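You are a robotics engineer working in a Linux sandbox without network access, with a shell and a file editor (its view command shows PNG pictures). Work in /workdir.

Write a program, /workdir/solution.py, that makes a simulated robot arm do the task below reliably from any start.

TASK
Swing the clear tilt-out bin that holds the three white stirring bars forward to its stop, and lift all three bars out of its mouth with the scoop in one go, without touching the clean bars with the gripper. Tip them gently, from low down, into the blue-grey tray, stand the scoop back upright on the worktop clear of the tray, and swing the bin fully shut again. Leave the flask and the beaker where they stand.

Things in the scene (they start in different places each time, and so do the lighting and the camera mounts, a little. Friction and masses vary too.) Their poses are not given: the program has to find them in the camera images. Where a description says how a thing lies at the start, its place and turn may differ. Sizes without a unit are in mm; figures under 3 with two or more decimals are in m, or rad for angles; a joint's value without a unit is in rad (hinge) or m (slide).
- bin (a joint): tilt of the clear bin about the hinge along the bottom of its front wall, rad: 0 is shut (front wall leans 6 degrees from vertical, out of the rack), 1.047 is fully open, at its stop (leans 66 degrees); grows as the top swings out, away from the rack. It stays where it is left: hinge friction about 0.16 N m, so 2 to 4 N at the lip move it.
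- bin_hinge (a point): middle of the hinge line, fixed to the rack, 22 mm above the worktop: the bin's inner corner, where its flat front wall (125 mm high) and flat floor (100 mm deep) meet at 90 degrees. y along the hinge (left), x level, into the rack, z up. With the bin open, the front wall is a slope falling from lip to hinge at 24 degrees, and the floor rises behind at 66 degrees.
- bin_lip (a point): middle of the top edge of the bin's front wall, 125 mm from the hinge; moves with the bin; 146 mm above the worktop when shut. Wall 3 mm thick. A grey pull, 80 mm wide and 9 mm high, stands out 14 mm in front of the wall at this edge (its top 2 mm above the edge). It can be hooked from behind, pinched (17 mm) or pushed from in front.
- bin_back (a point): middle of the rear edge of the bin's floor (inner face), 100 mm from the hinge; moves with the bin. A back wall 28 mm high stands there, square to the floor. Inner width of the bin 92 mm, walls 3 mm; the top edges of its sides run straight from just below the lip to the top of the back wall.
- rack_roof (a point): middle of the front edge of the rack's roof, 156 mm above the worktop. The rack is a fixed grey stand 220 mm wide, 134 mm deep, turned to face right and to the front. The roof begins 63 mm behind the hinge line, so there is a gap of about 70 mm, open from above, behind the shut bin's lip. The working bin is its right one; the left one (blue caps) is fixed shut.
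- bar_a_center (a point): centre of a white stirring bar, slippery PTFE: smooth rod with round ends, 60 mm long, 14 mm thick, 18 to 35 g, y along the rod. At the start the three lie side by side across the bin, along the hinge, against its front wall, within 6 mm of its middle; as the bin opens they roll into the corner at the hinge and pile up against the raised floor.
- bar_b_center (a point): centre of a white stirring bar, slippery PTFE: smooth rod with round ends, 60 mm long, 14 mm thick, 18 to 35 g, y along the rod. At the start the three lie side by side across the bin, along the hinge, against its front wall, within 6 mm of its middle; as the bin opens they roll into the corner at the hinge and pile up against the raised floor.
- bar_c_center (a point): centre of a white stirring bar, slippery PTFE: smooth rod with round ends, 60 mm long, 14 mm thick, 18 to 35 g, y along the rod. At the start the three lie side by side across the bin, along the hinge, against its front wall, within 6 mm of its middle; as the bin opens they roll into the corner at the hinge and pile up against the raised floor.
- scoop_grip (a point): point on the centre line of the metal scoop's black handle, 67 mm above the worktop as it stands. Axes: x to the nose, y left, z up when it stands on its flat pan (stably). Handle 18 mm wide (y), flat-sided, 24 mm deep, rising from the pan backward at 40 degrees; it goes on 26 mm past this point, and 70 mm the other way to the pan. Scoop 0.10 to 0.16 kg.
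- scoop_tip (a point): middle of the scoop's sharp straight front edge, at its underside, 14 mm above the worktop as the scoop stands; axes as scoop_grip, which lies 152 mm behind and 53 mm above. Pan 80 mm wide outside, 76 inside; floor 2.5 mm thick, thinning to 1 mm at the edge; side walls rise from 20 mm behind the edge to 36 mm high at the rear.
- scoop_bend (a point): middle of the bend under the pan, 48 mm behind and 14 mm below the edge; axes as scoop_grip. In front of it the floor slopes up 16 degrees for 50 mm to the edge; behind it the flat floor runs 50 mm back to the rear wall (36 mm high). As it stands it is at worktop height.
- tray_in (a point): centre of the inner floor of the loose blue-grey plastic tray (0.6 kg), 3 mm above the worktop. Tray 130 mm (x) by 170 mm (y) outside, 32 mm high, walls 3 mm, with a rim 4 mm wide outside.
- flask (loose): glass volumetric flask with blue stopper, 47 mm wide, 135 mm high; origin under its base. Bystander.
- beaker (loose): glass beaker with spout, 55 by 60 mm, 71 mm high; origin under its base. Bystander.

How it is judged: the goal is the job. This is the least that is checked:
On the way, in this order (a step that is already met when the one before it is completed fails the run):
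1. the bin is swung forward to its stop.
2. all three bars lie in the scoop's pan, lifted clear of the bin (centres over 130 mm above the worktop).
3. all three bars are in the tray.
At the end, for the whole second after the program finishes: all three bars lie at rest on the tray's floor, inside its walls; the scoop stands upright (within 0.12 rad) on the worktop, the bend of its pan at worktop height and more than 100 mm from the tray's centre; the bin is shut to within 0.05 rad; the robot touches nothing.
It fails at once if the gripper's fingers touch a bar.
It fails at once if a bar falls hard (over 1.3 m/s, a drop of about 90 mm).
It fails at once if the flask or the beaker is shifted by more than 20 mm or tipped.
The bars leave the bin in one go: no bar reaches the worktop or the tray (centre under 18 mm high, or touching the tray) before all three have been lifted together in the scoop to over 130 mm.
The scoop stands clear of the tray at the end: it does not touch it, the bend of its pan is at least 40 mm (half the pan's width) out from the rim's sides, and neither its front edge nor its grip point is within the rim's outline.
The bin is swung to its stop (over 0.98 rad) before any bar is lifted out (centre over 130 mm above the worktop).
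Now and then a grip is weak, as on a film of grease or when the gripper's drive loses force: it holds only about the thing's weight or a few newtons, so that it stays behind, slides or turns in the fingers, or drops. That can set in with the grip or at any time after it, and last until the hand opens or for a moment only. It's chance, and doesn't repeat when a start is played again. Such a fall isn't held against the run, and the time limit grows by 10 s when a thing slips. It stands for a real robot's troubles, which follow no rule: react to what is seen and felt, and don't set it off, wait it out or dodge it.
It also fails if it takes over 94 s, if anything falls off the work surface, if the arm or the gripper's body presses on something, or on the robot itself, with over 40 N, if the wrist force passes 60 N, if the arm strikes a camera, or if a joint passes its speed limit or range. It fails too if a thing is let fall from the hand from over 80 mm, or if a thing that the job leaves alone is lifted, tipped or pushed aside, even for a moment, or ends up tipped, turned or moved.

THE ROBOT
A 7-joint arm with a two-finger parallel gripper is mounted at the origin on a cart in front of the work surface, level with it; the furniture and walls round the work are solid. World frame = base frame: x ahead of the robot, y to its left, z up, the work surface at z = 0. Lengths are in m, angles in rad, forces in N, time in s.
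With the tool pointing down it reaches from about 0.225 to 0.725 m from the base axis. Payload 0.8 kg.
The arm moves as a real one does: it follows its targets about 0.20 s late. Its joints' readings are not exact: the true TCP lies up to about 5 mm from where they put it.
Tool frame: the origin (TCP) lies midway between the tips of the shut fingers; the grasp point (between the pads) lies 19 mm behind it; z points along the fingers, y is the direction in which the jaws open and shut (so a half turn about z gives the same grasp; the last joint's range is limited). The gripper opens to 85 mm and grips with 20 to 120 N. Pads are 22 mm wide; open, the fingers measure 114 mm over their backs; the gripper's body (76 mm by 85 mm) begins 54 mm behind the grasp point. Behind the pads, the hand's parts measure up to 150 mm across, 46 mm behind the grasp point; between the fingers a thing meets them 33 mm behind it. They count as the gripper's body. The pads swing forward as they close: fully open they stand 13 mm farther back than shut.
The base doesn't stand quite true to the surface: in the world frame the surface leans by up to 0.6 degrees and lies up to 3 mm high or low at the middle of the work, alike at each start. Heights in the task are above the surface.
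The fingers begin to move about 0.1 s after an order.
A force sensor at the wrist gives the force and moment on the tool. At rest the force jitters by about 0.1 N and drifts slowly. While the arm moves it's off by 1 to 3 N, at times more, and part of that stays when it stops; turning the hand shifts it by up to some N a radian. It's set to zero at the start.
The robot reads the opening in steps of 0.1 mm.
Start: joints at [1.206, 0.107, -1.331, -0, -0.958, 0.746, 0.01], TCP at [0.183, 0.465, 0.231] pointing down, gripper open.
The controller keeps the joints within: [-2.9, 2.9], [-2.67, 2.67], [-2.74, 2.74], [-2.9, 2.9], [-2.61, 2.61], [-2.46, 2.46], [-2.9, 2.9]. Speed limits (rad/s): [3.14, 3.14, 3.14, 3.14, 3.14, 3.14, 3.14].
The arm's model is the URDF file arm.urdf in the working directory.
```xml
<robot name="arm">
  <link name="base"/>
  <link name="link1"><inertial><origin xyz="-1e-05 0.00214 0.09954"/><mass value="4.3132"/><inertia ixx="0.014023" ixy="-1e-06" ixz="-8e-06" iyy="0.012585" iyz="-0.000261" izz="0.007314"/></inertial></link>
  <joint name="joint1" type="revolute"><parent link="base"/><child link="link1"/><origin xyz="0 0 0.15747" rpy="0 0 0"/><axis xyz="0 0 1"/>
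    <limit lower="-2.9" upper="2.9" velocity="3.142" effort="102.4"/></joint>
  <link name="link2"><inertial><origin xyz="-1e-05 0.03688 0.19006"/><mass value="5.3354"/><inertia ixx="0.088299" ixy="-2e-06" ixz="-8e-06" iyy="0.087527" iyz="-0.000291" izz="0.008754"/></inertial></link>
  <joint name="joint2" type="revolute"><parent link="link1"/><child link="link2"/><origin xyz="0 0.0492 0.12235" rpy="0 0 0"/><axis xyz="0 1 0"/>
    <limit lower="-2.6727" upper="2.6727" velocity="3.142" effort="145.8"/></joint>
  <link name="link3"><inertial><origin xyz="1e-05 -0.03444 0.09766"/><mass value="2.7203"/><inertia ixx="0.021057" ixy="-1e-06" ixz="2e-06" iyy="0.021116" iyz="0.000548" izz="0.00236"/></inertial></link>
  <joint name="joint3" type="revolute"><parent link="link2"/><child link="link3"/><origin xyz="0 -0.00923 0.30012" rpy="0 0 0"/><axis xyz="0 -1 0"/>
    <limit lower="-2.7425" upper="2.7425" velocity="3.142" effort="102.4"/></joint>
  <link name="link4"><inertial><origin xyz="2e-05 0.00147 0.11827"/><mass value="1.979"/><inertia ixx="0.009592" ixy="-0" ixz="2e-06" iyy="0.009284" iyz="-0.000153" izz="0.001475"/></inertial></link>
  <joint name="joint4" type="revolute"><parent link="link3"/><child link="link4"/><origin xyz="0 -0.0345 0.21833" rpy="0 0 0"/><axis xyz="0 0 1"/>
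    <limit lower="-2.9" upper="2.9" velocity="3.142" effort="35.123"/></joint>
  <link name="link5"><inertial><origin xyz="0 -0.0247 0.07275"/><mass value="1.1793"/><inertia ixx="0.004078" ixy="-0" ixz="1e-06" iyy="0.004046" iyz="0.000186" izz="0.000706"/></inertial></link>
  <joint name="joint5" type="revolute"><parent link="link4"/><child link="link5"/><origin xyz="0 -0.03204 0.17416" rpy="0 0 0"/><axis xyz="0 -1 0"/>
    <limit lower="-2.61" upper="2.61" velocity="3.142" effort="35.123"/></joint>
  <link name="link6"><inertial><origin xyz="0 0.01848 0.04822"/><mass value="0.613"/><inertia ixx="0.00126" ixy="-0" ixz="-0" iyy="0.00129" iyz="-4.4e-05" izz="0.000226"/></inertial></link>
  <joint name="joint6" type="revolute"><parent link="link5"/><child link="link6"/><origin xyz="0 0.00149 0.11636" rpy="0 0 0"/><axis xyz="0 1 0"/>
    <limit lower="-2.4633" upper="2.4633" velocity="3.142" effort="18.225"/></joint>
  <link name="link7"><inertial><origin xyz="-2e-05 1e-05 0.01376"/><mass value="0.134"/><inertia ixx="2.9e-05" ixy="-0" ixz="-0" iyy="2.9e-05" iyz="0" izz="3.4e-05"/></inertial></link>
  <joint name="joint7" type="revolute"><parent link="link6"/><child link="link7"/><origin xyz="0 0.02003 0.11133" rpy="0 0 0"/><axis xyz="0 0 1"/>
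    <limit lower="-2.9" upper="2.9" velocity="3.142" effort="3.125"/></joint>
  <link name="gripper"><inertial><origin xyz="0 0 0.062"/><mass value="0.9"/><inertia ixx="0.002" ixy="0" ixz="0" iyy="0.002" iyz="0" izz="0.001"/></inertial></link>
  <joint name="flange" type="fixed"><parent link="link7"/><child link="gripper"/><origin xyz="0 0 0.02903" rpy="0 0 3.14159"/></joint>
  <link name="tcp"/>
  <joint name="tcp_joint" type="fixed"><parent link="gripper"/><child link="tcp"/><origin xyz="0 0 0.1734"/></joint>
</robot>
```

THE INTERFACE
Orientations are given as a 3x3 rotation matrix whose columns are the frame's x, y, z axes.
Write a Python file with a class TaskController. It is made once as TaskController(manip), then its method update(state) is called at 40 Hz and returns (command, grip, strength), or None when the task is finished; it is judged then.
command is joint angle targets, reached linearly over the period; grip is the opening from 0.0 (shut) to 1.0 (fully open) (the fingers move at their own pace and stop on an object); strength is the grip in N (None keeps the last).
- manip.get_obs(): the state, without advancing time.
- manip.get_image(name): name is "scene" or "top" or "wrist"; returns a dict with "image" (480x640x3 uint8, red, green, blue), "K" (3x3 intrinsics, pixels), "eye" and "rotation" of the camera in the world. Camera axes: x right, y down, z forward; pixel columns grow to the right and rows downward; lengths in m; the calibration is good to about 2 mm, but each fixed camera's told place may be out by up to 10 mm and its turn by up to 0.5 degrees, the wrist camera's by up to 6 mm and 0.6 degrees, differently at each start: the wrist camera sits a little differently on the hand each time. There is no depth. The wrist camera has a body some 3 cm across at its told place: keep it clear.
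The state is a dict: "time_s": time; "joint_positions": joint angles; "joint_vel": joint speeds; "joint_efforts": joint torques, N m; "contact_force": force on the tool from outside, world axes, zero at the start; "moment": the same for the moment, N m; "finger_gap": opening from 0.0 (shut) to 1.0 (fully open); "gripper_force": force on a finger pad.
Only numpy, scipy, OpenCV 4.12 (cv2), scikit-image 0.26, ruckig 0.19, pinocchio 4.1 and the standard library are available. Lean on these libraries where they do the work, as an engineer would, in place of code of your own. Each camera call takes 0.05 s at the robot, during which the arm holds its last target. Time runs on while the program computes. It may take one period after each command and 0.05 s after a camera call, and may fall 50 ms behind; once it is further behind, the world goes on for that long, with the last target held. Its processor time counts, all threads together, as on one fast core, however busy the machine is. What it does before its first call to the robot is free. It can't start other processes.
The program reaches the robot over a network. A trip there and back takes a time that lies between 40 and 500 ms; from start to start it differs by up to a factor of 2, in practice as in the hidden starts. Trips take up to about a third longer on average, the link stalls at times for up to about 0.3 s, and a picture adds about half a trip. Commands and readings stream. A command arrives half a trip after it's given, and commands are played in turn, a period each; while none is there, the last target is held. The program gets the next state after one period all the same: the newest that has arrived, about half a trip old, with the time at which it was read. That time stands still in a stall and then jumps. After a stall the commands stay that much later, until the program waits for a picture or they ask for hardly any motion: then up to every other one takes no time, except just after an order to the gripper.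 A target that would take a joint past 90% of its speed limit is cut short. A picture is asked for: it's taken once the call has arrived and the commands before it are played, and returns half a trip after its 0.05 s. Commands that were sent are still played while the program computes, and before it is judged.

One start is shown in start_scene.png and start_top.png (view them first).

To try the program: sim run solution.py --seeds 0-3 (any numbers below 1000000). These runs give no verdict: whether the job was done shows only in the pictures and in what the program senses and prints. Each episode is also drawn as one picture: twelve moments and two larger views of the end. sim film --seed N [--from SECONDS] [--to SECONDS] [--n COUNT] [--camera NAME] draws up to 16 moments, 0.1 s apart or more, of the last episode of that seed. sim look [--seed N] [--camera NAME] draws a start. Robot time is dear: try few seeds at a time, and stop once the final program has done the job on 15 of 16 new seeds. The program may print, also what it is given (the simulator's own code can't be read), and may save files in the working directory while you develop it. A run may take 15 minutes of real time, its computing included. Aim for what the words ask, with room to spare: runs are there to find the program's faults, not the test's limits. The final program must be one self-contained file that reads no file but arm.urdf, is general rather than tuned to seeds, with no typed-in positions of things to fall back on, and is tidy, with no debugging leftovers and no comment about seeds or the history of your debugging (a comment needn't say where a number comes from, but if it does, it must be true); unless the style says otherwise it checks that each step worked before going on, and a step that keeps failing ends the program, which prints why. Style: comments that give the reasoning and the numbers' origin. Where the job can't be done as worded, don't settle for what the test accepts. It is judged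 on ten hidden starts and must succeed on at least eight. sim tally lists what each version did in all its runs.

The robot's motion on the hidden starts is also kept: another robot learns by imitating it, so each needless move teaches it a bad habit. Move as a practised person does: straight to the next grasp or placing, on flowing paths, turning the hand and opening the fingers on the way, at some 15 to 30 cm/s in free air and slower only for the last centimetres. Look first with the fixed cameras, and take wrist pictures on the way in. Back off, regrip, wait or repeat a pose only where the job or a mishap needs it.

```bash
cd /workdir; ls -la; sim --help; nproc; python3 -V
```

View /workdir/start_scene.png

View /workdir/start_top.png

```text
total 932
drwxr-xr-x  3 agent agent   4096 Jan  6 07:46 .
drwxr-xr-x 23 root  root    4096 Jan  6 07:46 ..
-rw-r--r--  1 agent agent   3471 Jan  1  1970 arm.urdf
drwxr-xr-x  2 agent agent   4096 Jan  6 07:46 pics
-rw-r--r--  1 agent agent 438363 Jan  1  1970 start_scene.png
-rw-r--r--  1 agent agent 492817 Jan  1  1970 start_top.png
usage: sim [-h] {run,look,film,tally} ...

positional arguments:
  {run,look,film,tally}

options:
  -h, --help            show this help message and exit
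4
Python 3.13.15
```

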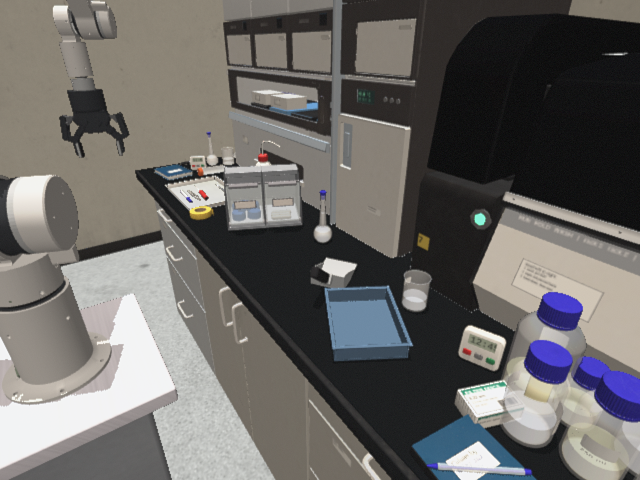

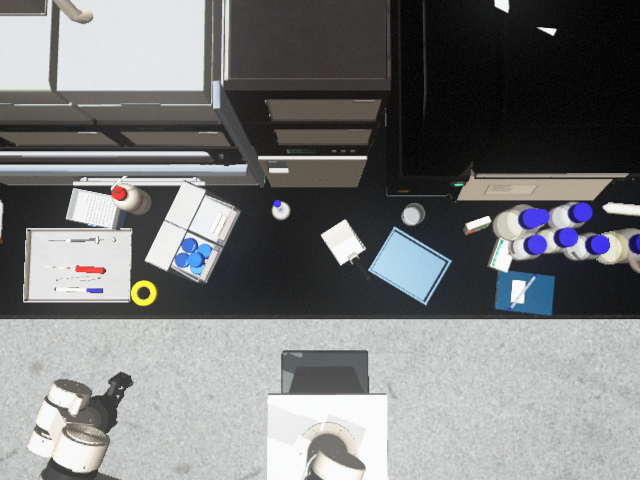

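```bash
cd /workdir; for c in run look film tally; do sim $c --help; done; ls pics; cat arm.urdf | head -5; python3 -c "import matplotlib" ; pip list 2>/dev/null
```

```text
usage: sim run [-h] [--seeds SEEDS] [--film] program

positional arguments:
  program

options:
  -h, --help     show this help message and exit
  --seeds SEEDS
  --film
usage: sim look [-h] [--seed SEED] [--camera CAMERA]

options:
  -h, --help       show this help message and exit
  --seed SEED
  --camera CAMERA
usage: sim film [-h] [--seed SEED] [--from START] [--to STOP] [--n N]
                [--camera CAMERA]

options:
  -h, --help       show this help message and exit
  --seed SEED
  --from START
  --to STOP
  --n N
  --camera CAMERA
usage: sim tally [-h] [program]

positional arguments:
  program

options:
  -h, --help  show this help message and exit
<robot name="arm">
  <link name="base"/>
  <link name="link1"><inertial><origin xyz="-1e-05 0.00214 0.09954"/><mass value="4.3132"/><inertia ixx="0.014023" ixy="-1e-06" ixz="-8e-06" iyy="0.012585" iyz="-0.000261" izz="0.007314"/></inertial></link>
  <joint name="joint1" type="revolute"><parent link="base"/><child link="link1"/><origin xyz="0 0 0.15747" rpy="0 0 0"/><axis xyz="0 0 1"/>
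    <limit lower="-2.9" upper="2.9" velocity="3.142" effort="102.4"/></joint>
Traceback (most recent call last):
  File "<string>", line 1, in <module>
    import matplotlib
ModuleNotFoundError: No module named 'matplotlib'
```

```bash
cd /workdir; mkdir -p dev/data; cat > dev/cap.py <<'E'
import numpy as np, pickle, time, os
class TaskController:
    def __init__(s,m):
        s.m=m
        d={}
        d['obs']=m.get_obs()
        for n in ('top','scene','wrist'):
            d[n]=m.get_image(n)
            print(n,d[n]['K'].round(1).tolist(),np.round(d[n]['eye'],4),np.round(d[n]['rotation'],4).tolist(), m.get_obs()['time_s'])
        print(d['obs'], os.getcwd())
        i=0
        while os.path.exists(f'/workdir/dev/data/s{i}.pkl'): i+=1
        pickle.dump(d,open(f'/workdir/dev/data/s{i}.pkl','wb'))
    def update(s,st): return None
E
time sim run dev/cap.py --seeds 0-3; ls dev/data pics; sim look --seed 1 --camera wrist
```

```text
seed 0: ran (1.68 s)
  peaks (forces smoothed over 0.04 s; joint_speed as a share of its limit): {'wrist_N': 0.58, 'joint_speed': 0.01}
  printed:
    top [[531.9, 0.0, 320.7], [0.0, 531.9, 242.8], [0.0, 0.0, 1.0]] [0.4798 0.0399 1.431 ] [[-0.0001, -0.9987, 0.0514], [-1.0, -0.0004, -0.0099], [0.0099, -0.0514, -0.9986]] 0.1
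    scene [[379.0, 0.0, 315.5], [0.0, 379.0, 236.4], [0.0, 0.0, 1.0]] [ 0.0939 -0.6678  0.4835] [[0.8322, -0.2555, 0.492], [-0.5535, -0.3334, 0.7632], [-0.031, -0.9075, -0.4189]] 0.2333
    wrist [[342.1, 0.0, 325.3], [0.0, 342.1, 235.0], [0.0, 0.0, 1.0]] [0.1945 0.5472 0.3616] [[0.9312, -0.3419, -0.1262], [-0.3644, -0.8757, -0.3167], [-0.0022, 0.3409, -0.9401]] 0.3583
    {'time_s': 0.0, 'joint_positions': array([ 1.20605966e+00,  1.15755066e-01, -1.34226177e+00,  1.23055122e-03,
           -9.61045239e-01,  7.46146249e-01,  1.01037368e-02]), 'joint_vel': array([ 0.0011828 , -0.02074792,  0.01902561, -0.00121711,  0.00930505,
           -0.0003045 ,  0.00013541]), 'joint_efforts': array([-8.08935284e-02, -2.51831438e+01,  2.14027177e+01, -7.74675151e-01,
            1.78672561e+00,  8.14079725e-02,  2.40390061e-02]), 'contact_force': array([0., 0., 0.]), 'moment': array([-0.00270068, -0.0017469 , -0.00406226]), 'gripper_force': 0.0, 'finger_gap': 1.0004215456674472} /workdir
seed 1: ran (1.8 s)
  peaks (forces smoothed over 0.04 s; joint_speed as a share of its limit): {'wrist_N': 0.58, 'joint_speed': 0.01}
  printed:
    top [[531.9, 0.0, 320.7], [0.0, 531.9, 242.8], [0.0, 0.0, 1.0]] [0.4746 0.0307 1.4235] [[-0.0191, -0.9994, 0.0272], [-0.9997, 0.0188, -0.0127], [0.0122, -0.0275, -0.9995]] 0.125
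    scene [[379.0, 0.0, 315.5], [0.0, 379.0, 236.4], [0.0, 0.0, 1.0]] [ 0.1118 -0.6483  0.4821] [[0.8317, -0.2345, 0.5032], [-0.5552, -0.3486, 0.7551], [-0.0016, -0.9074, -0.4202]] 0.2917
    wrist [[342.1, 0.0, 325.3], [0.0, 342.1, 235.0], [0.0, 0.0, 1.0]] [0.1944 0.5471 0.3608] [[0.9312, -0.3417, -0.1268], [-0.3644, -0.8752, -0.318], [-0.0023, 0.3424, -0.9396]] 0.4583
    {'time_s': 0.0, 'joint_positions': array([ 1.20606135e+00,  1.15756608e-01, -1.34226411e+00,  1.22887616e-03,
           -9.61044764e-01,  7.46150700e-01,  1.01004106e-02]), 'joint_vel': array([ 0.00144123, -0.02009161,  0.02239729,  0.00031173,  0.00952689,
           -0.00164594,  0.00064172]), 'joint_efforts': array([-7.73876910e-02, -2.51570571e+01,  2.14152586e+01, -7.43621782e-01,
            1.80996336e+00,  9.14271157e-02,  2.36305576e-02]), 'contact_force': array([0., 0., 0.]), 'moment': array([ 0.00400868, -0.00917166,  0.00271353]), 'gripper_force': 0.0, 'finger_gap': 1.0004215456674472} /workdir
seed 2: ran (1.74 s)
  peaks (forces smoothed over 0.04 s; joint_speed as a share of its limit): {'wrist_N': 0.58, 'joint_speed': 0.01}
  printed:
    top [[531.9, 0.0, 320.7], [0.0, 531.9, 242.8], [0.0, 0.0, 1.0]] [0.4645 0.0215 1.4569] [[-0.0301, -0.9982, 0.0511], [-0.9995, 0.0298, -0.0049], [0.0033, -0.0512, -0.9987]] 0.1167
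    scene [[379.0, 0.0, 315.5], [0.0, 379.0, 236.4], [0.0, 0.0, 1.0]] [ 0.088  -0.6649  0.4881] [[0.8357, -0.2323, 0.4977], [-0.5492, -0.36, 0.7541], [0.004, -0.9036, -0.4284]] 0.2583
    wrist [[342.1, 0.0, 325.3], [0.0, 342.1, 235.0], [0.0, 0.0, 1.0]] [0.1944 0.5471 0.3609] [[0.9312, -0.3418, -0.1267], [-0.3645, -0.8753, -0.3179], [-0.0023, 0.3422, -0.9396]] 0.4083
    {'time_s': 0.0, 'joint_positions': array([ 1.20606361e+00,  1.15756666e-01, -1.34226303e+00,  1.23039430e-03,
           -9.61046595e-01,  7.46152050e-01,  1.01015321e-02]), 'joint_vel': array([ 4.05170189e-03, -1.93864969e-02,  2.15482886e-02, -2.50549211e-03,
            9.30872570e-03, -2.54766705e-03,  9.54314749e-05]), 'joint_efforts': array([-8.13641435e-02, -2.51810018e+01,  2.13762698e+01, -7.74959696e-01,
            1.79387235e+00,  8.31784437e-02, -4.17794854e-03]), 'contact_force': array([0., 0., 0.]), 'moment': array([ 0.00100957,  0.005267  , -0.0028686 ]), 'gripper_force': 0.0, 'finger_gap': 1.0004215456674472} /workdir
seed 3: ran (1.69 s)
  peaks (forces smoothed over 0.04 s; joint_speed as a share of its limit): {'wrist_N': 0.58, 'joint_speed': 0.01}
  printed:
    top [[531.9, 0.0, 320.7], [0.0, 531.9, 242.8], [0.0, 0.0, 1.0]] [0.4793 0.0213 1.4509] [[-0.0123, -0.9993, 0.035], [-0.9999, 0.0121, -0.0085], [0.0081, -0.0351, -0.9994]] 0.1083
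    scene [[379.0, 0.0, 315.5], [0.0, 379.0, 236.4], [0.0, 0.0, 1.0]] [ 0.0989 -0.6523  0.4925] [[0.8518, -0.1995, 0.4843], [-0.5231, -0.3715, 0.767], [0.0269, -0.9067, -0.4208]] 0.2417
    wrist [[342.1, 0.0, 325.3], [0.0, 342.1, 235.0], [0.0, 0.0, 1.0]] [0.1944 0.5472 0.3615] [[0.9312, -0.3419, -0.1263], [-0.3645, -0.8756, -0.3169], [-0.0022, 0.3411, -0.94]] 0.3667
    {'time_s': 0.0, 'joint_positions': array([ 1.20606198e+00,  1.15756363e-01, -1.34226471e+00,  1.23020305e-03,
           -9.61042499e-01,  7.46149813e-01,  1.01020627e-02]), 'joint_vel': array([ 0.00312922, -0.01903771,  0.02014046, -0.00209402,  0.00845253,
           -0.00406266, -0.00013503]), 'joint_efforts': array([ -0.05487928, -25.16986181,  21.38988945,  -0.7987835 ,
             1.79319414,   0.09831985,   0.02907498]), 'contact_force': array([0., 0., 0.]), 'moment': array([-0.00266795, -0.00370893, -0.0056716 ]), 'gripper_force': 0.0, 'finger_gap': 1.0004215456674472} /workdir
4 run
dev/data:
s0.pkl
s1.pkl
s2.pkl
s3.pkl

pics:
picture: /workdir/pics/look_1.png

real	0m8.021s
user	0m0.025s
sys	0m0.008s
```

```bash
cd /workdir; sim run dev/cap.py --seeds 4-15 | grep -c ran; cat > dev/mont.py <<'E'
import pickle,cv2,numpy as np
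T=[];S=[]
for i in range(16):
    d=pickle.load(open(f'dev/data/s{i}.pkl','rb'))
    T.append(cv2.resize(d['top']['image'][160:330,130:480],None,fx=2,fy=2,interpolation=cv2.INTER_CUBIC))
    S.append(cv2.resize(d['scene']['image'][140:380,180:470],None,fx=2,fy=2,interpolation=cv2.INTER_CUBIC))
for k in range(2):
  cv2.imwrite(f'dev/T{k}.png',np.vstack([np.hstack(T[8*k+2*i:8*k+2*i+2]) for i in range(4)])[...,::-1])
cv2.imwrite('dev/S.png',np.vstack([np.hstack(S[3*i:3*i+3]) for i in range(3)])[...,::-1])
E
python3 dev/mont.py
```

View /workdir/dev/T0.png

View /workdir/dev/T1.png

View /workdir/dev/S.png

View /workdir/pics/look_1.png

```text
12
```

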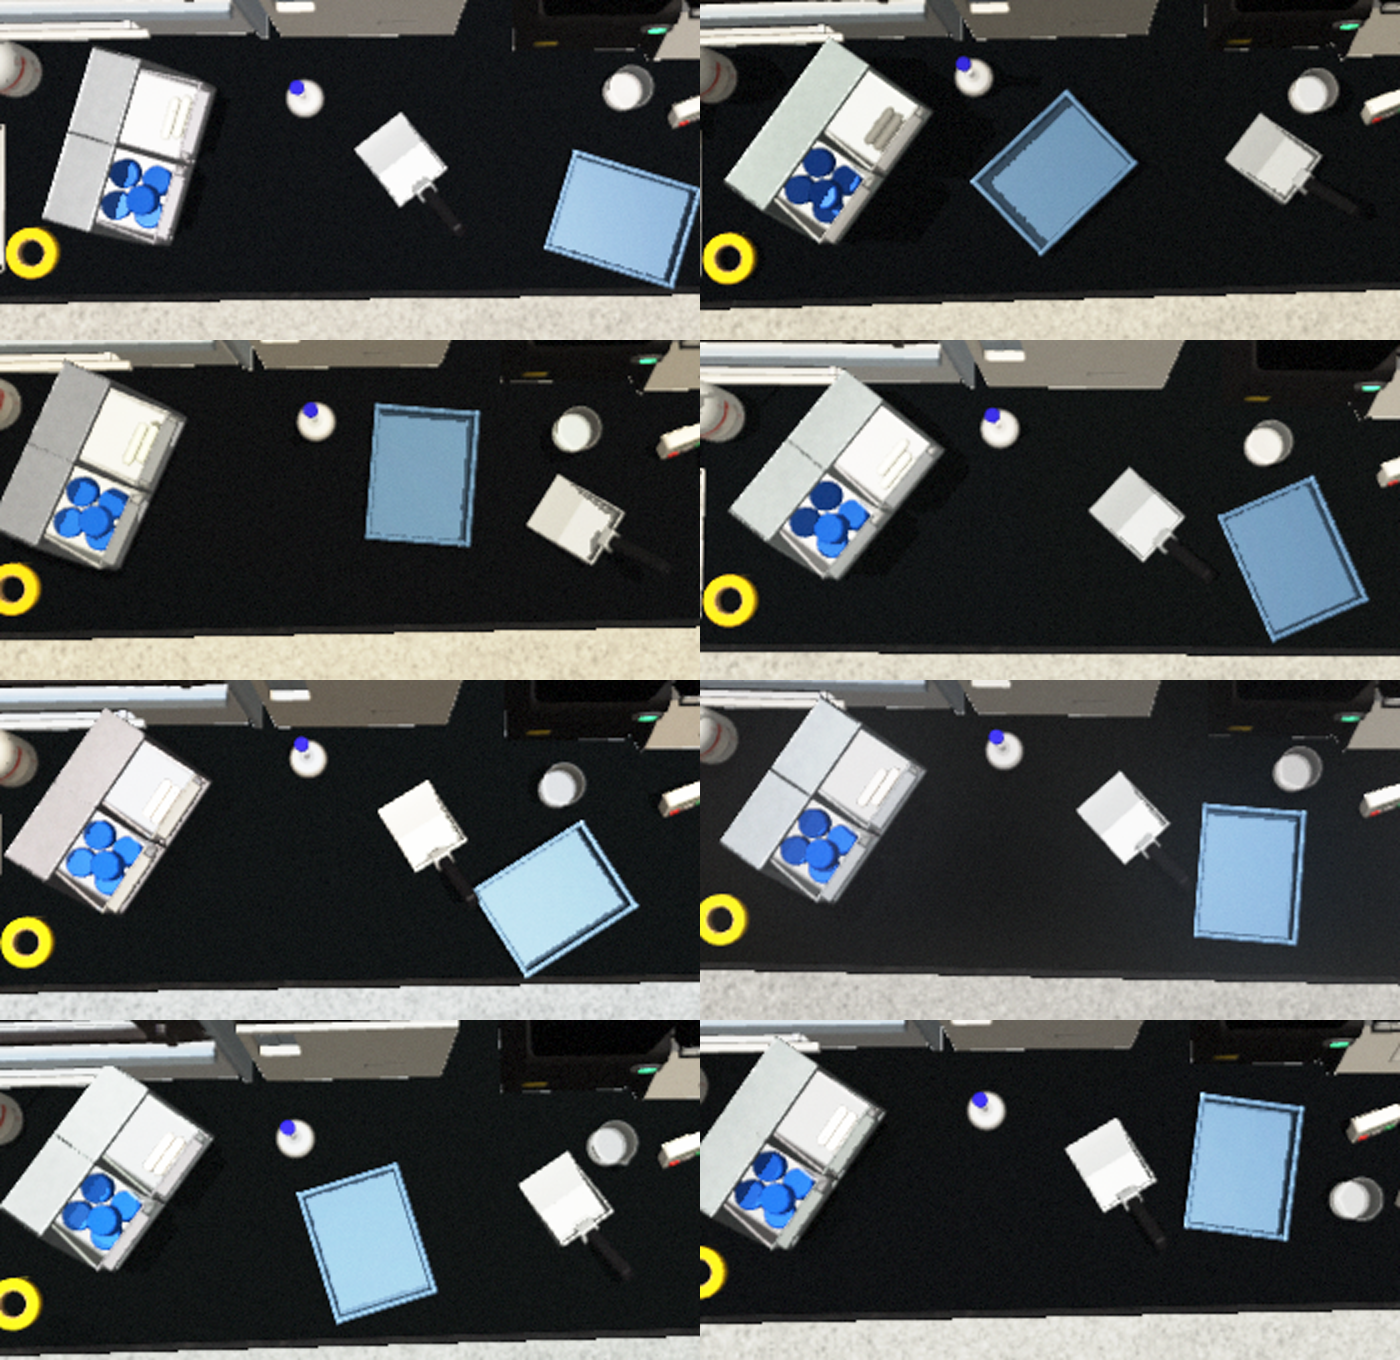

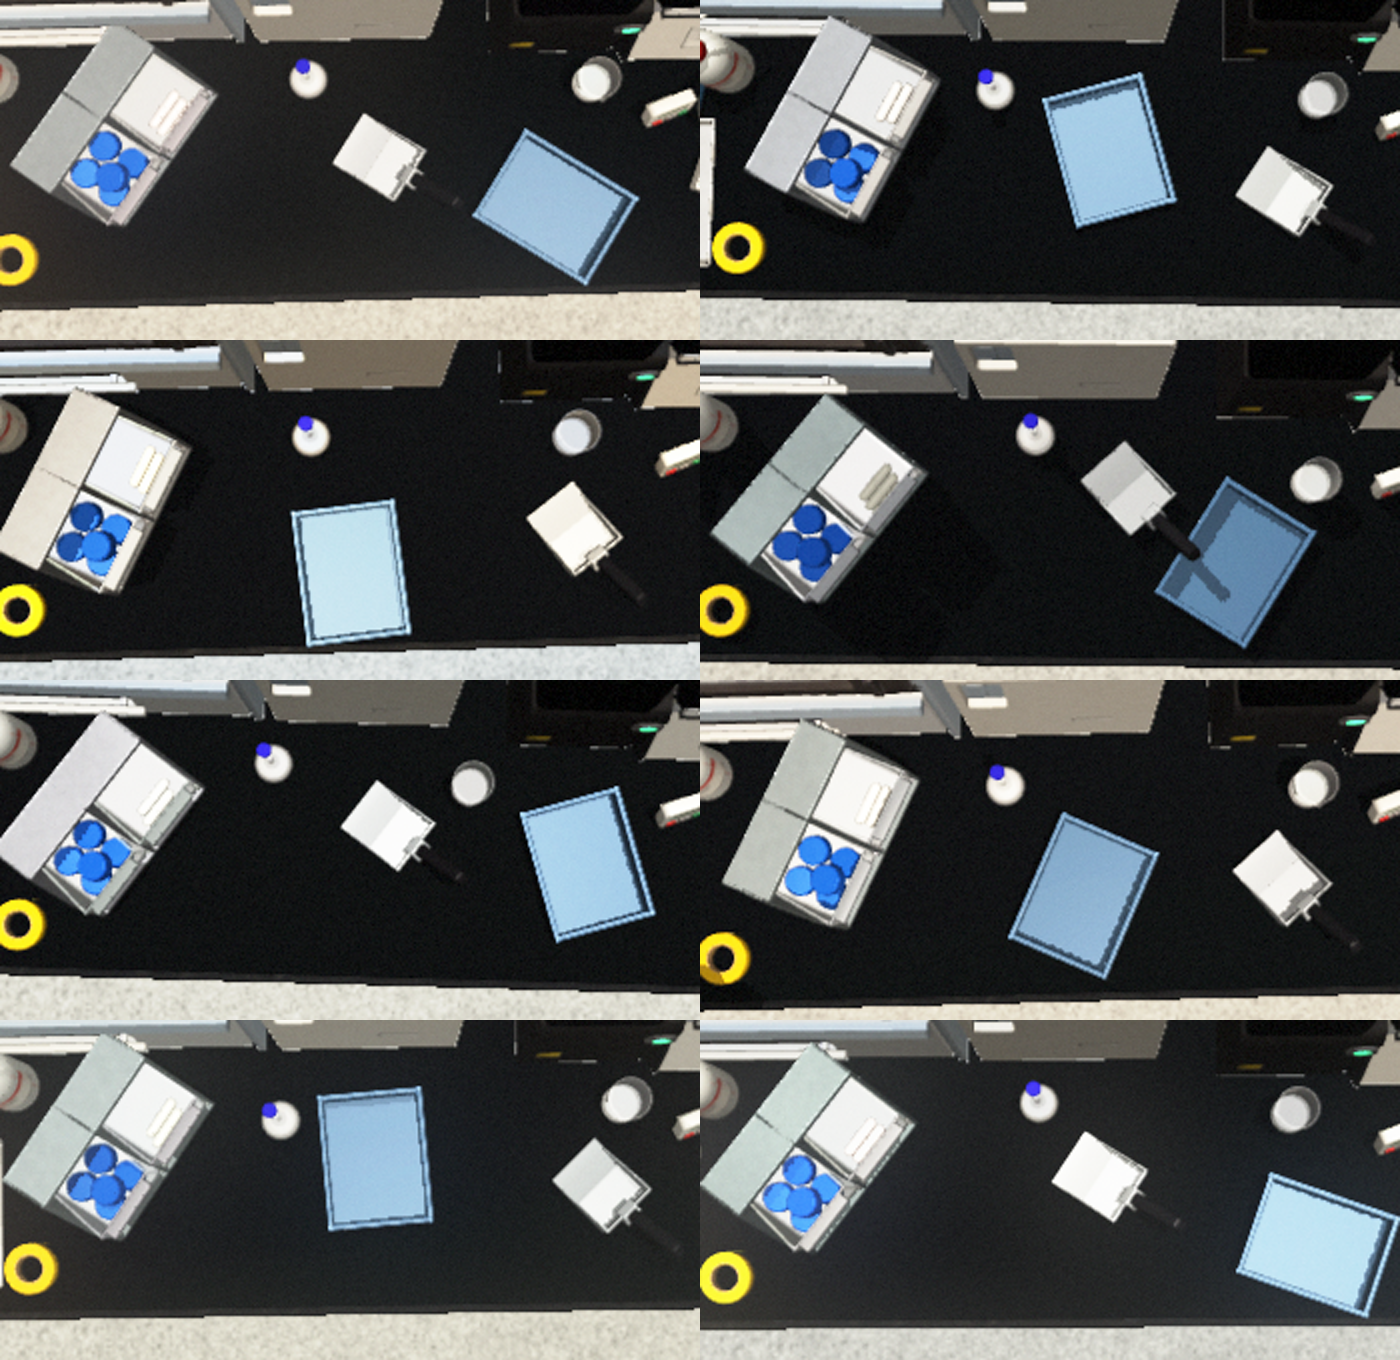

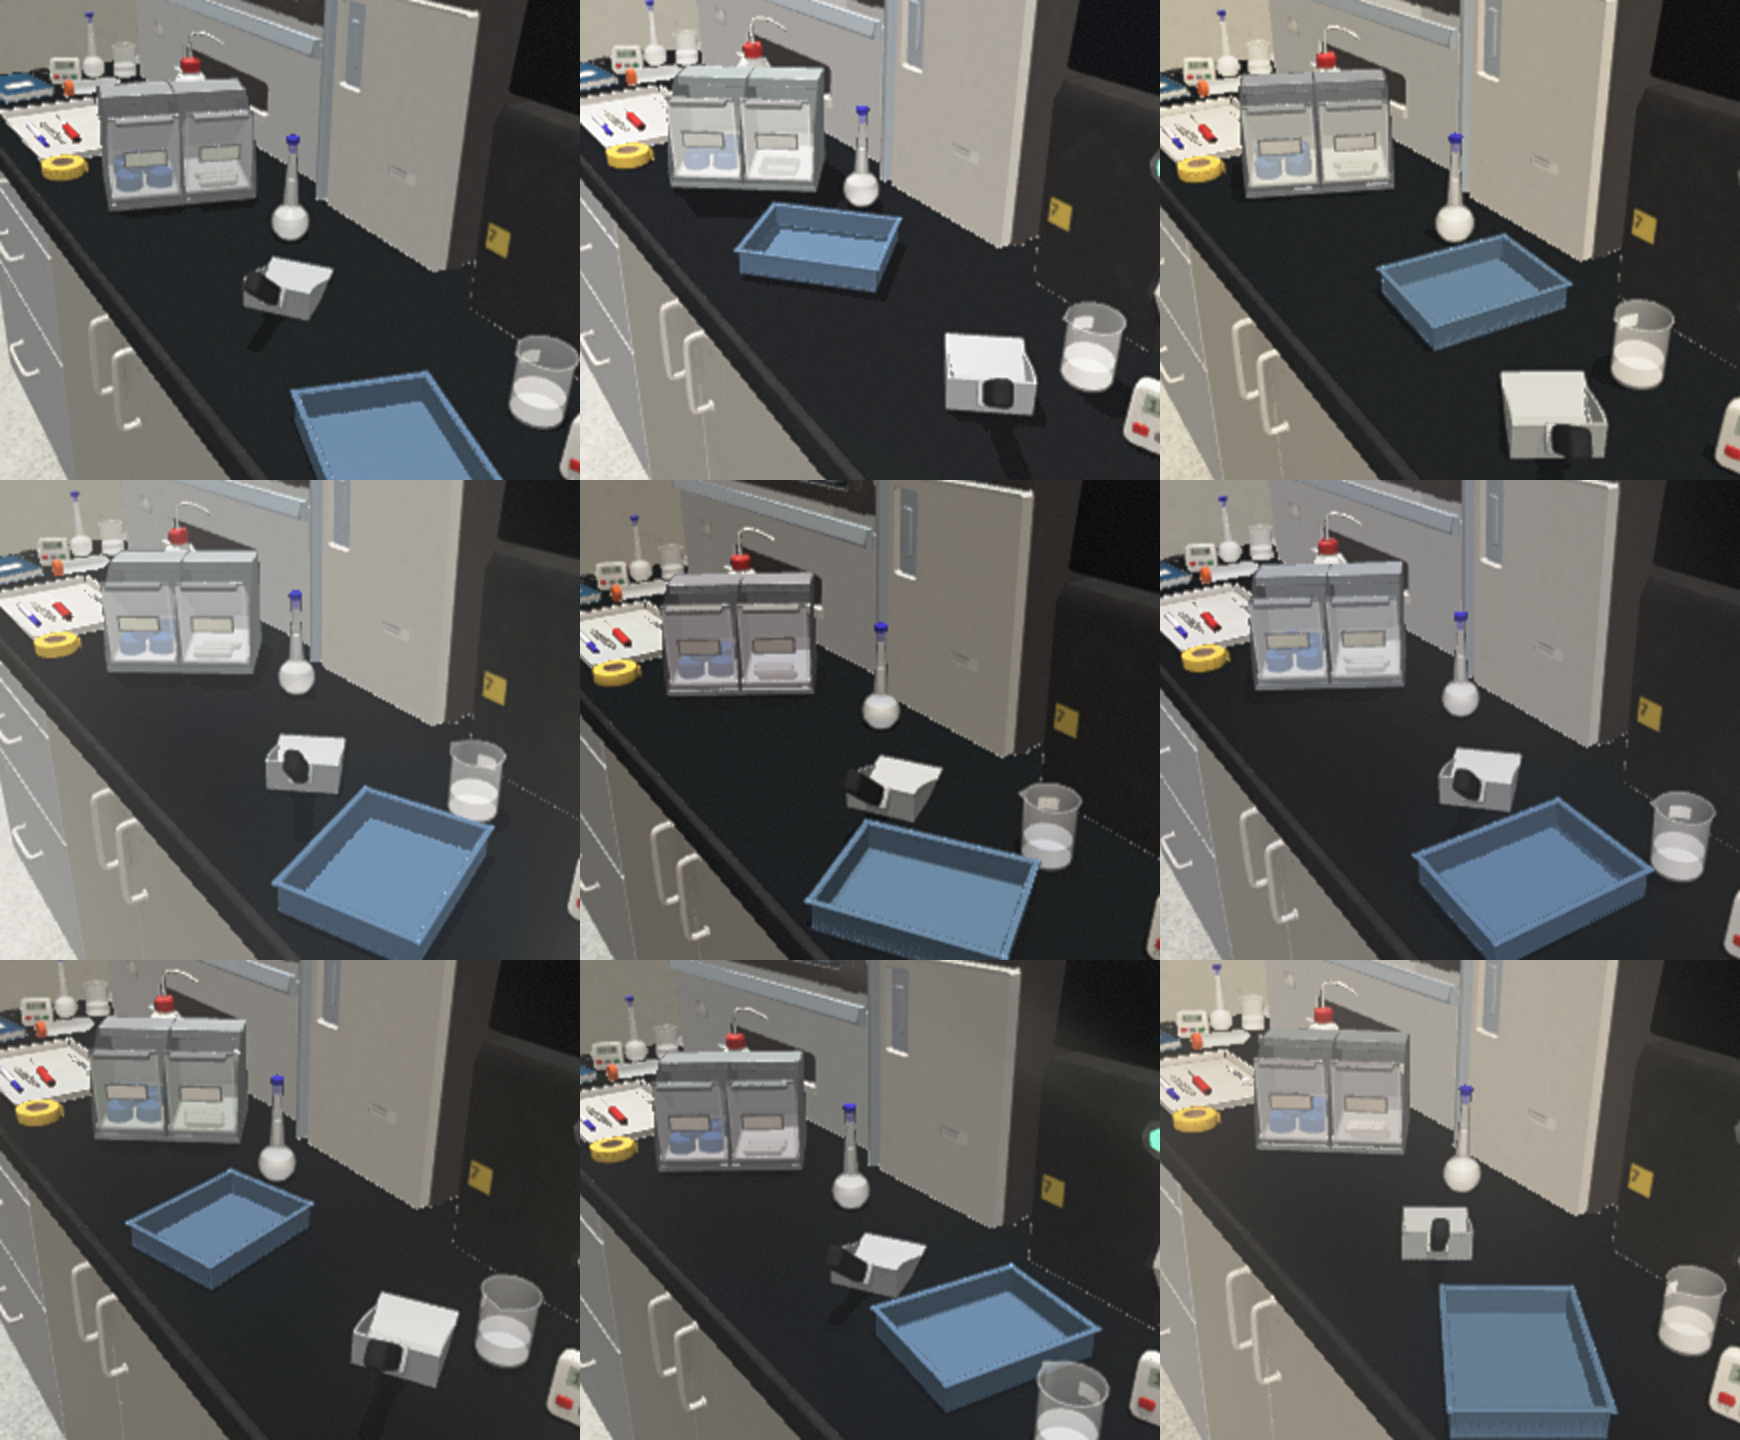

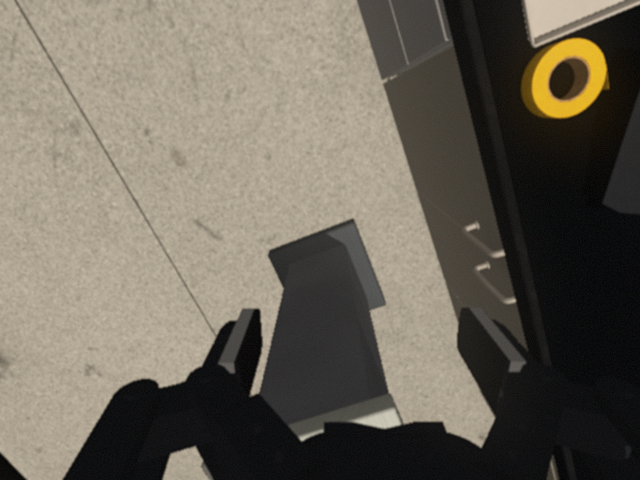

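```bash
cd /workdir; cat > dev/z.py <<'E'
import pickle,cv2,numpy as np,pinocchio as pin
m=pin.buildModelFromUrdf('arm.urdf');D=m.createData();f=m.getFrameId('tcp')
W=[]
for i in range(16):
    d=pickle.load(open(f'dev/data/s{i}.pkl','rb'))
    pin.framesForwardKinematics(m,D,d['obs']['joint_positions']);M=D.oMf[f]
    if i<3: print(M.translation,M.rotation.round(3),M.rotation.T@(d['wrist']['eye']-M.translation),(M.rotation.T@d['wrist']['rotation']).round(4))
    W.append(d['wrist']['image'][270:480,130:620])
pin.framesForwardKinematics(m,D,np.array([1.206, 0.107, -1.331, -0, -0.958, 0.746, 0.01]));print(D.oMf[f])
cv2.imwrite('dev/W.png',np.vstack([np.hstack(W[3*i:3*i+3]) for i in range(5)])[...,::-1])
d=pickle.load(open(f'dev/data/s0.pkl','rb'))
g=lambda a:(255*(a/255.)**.6).astype('uint8')
a=cv2.resize(g(d['top']['image'][170:300,140:380]),None,fx=6,fy=6,interpolation=cv2.INTER_CUBIC)
b=cv2.resize(g(d['scene']['image'][165:315,200:380]),None,fx=8,fy=8,interpolation=cv2.INTER_CUBIC)
cv2.imwrite('dev/Z.png',np.vstack([a,b])[...,::-1])
E
python3 dev/z.py
```

View /workdir/dev/Z.png

View /workdir/dev/W.png

```text
[0.18053186 0.46006576 0.22113009] [[ 0.366  0.931 -0.01 ]
 [ 0.93  -0.366 -0.022]
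 [-0.024 -0.001 -1.   ]] [ 0.08282946 -0.0190711  -0.14231478] [[ 1.700e-03 -9.478e-01 -3.188e-01]
 [ 1.000e+00  2.000e-03 -6.000e-04]
 [ 1.200e-03 -3.188e-01  9.478e-01]]
[0.18053041 0.46006443 0.22113044] [[ 0.366  0.931 -0.01 ]
 [ 0.93  -0.366 -0.022]
 [-0.024 -0.001 -1.   ]] [ 0.08272058 -0.01905759 -0.14176111] [[ 1.600e-03 -9.474e-01 -3.199e-01]
 [ 1.000e+00  1.900e-03 -7.000e-04]
 [ 1.200e-03 -3.199e-01  9.474e-01]]
[0.1805323  0.46006453 0.2211301 ] [[ 0.366  0.931 -0.01 ]
 [ 0.93  -0.366 -0.022]
 [-0.024 -0.001 -1.   ]] [ 0.08271433 -0.01911429 -0.14168958] [[ 1.700e-03 -9.474e-01 -3.201e-01]
 [ 1.000e+00  2.000e-03 -7.000e-04]
 [ 1.300e-03 -3.201e-01  9.474e-01]]
  R =
    0.366081     0.930583 -0.000145325
    0.930583    -0.366081 -0.000380542
-0.000407326  4.07232e-06           -1
  p = 0.183061 0.465201 0.230944
```

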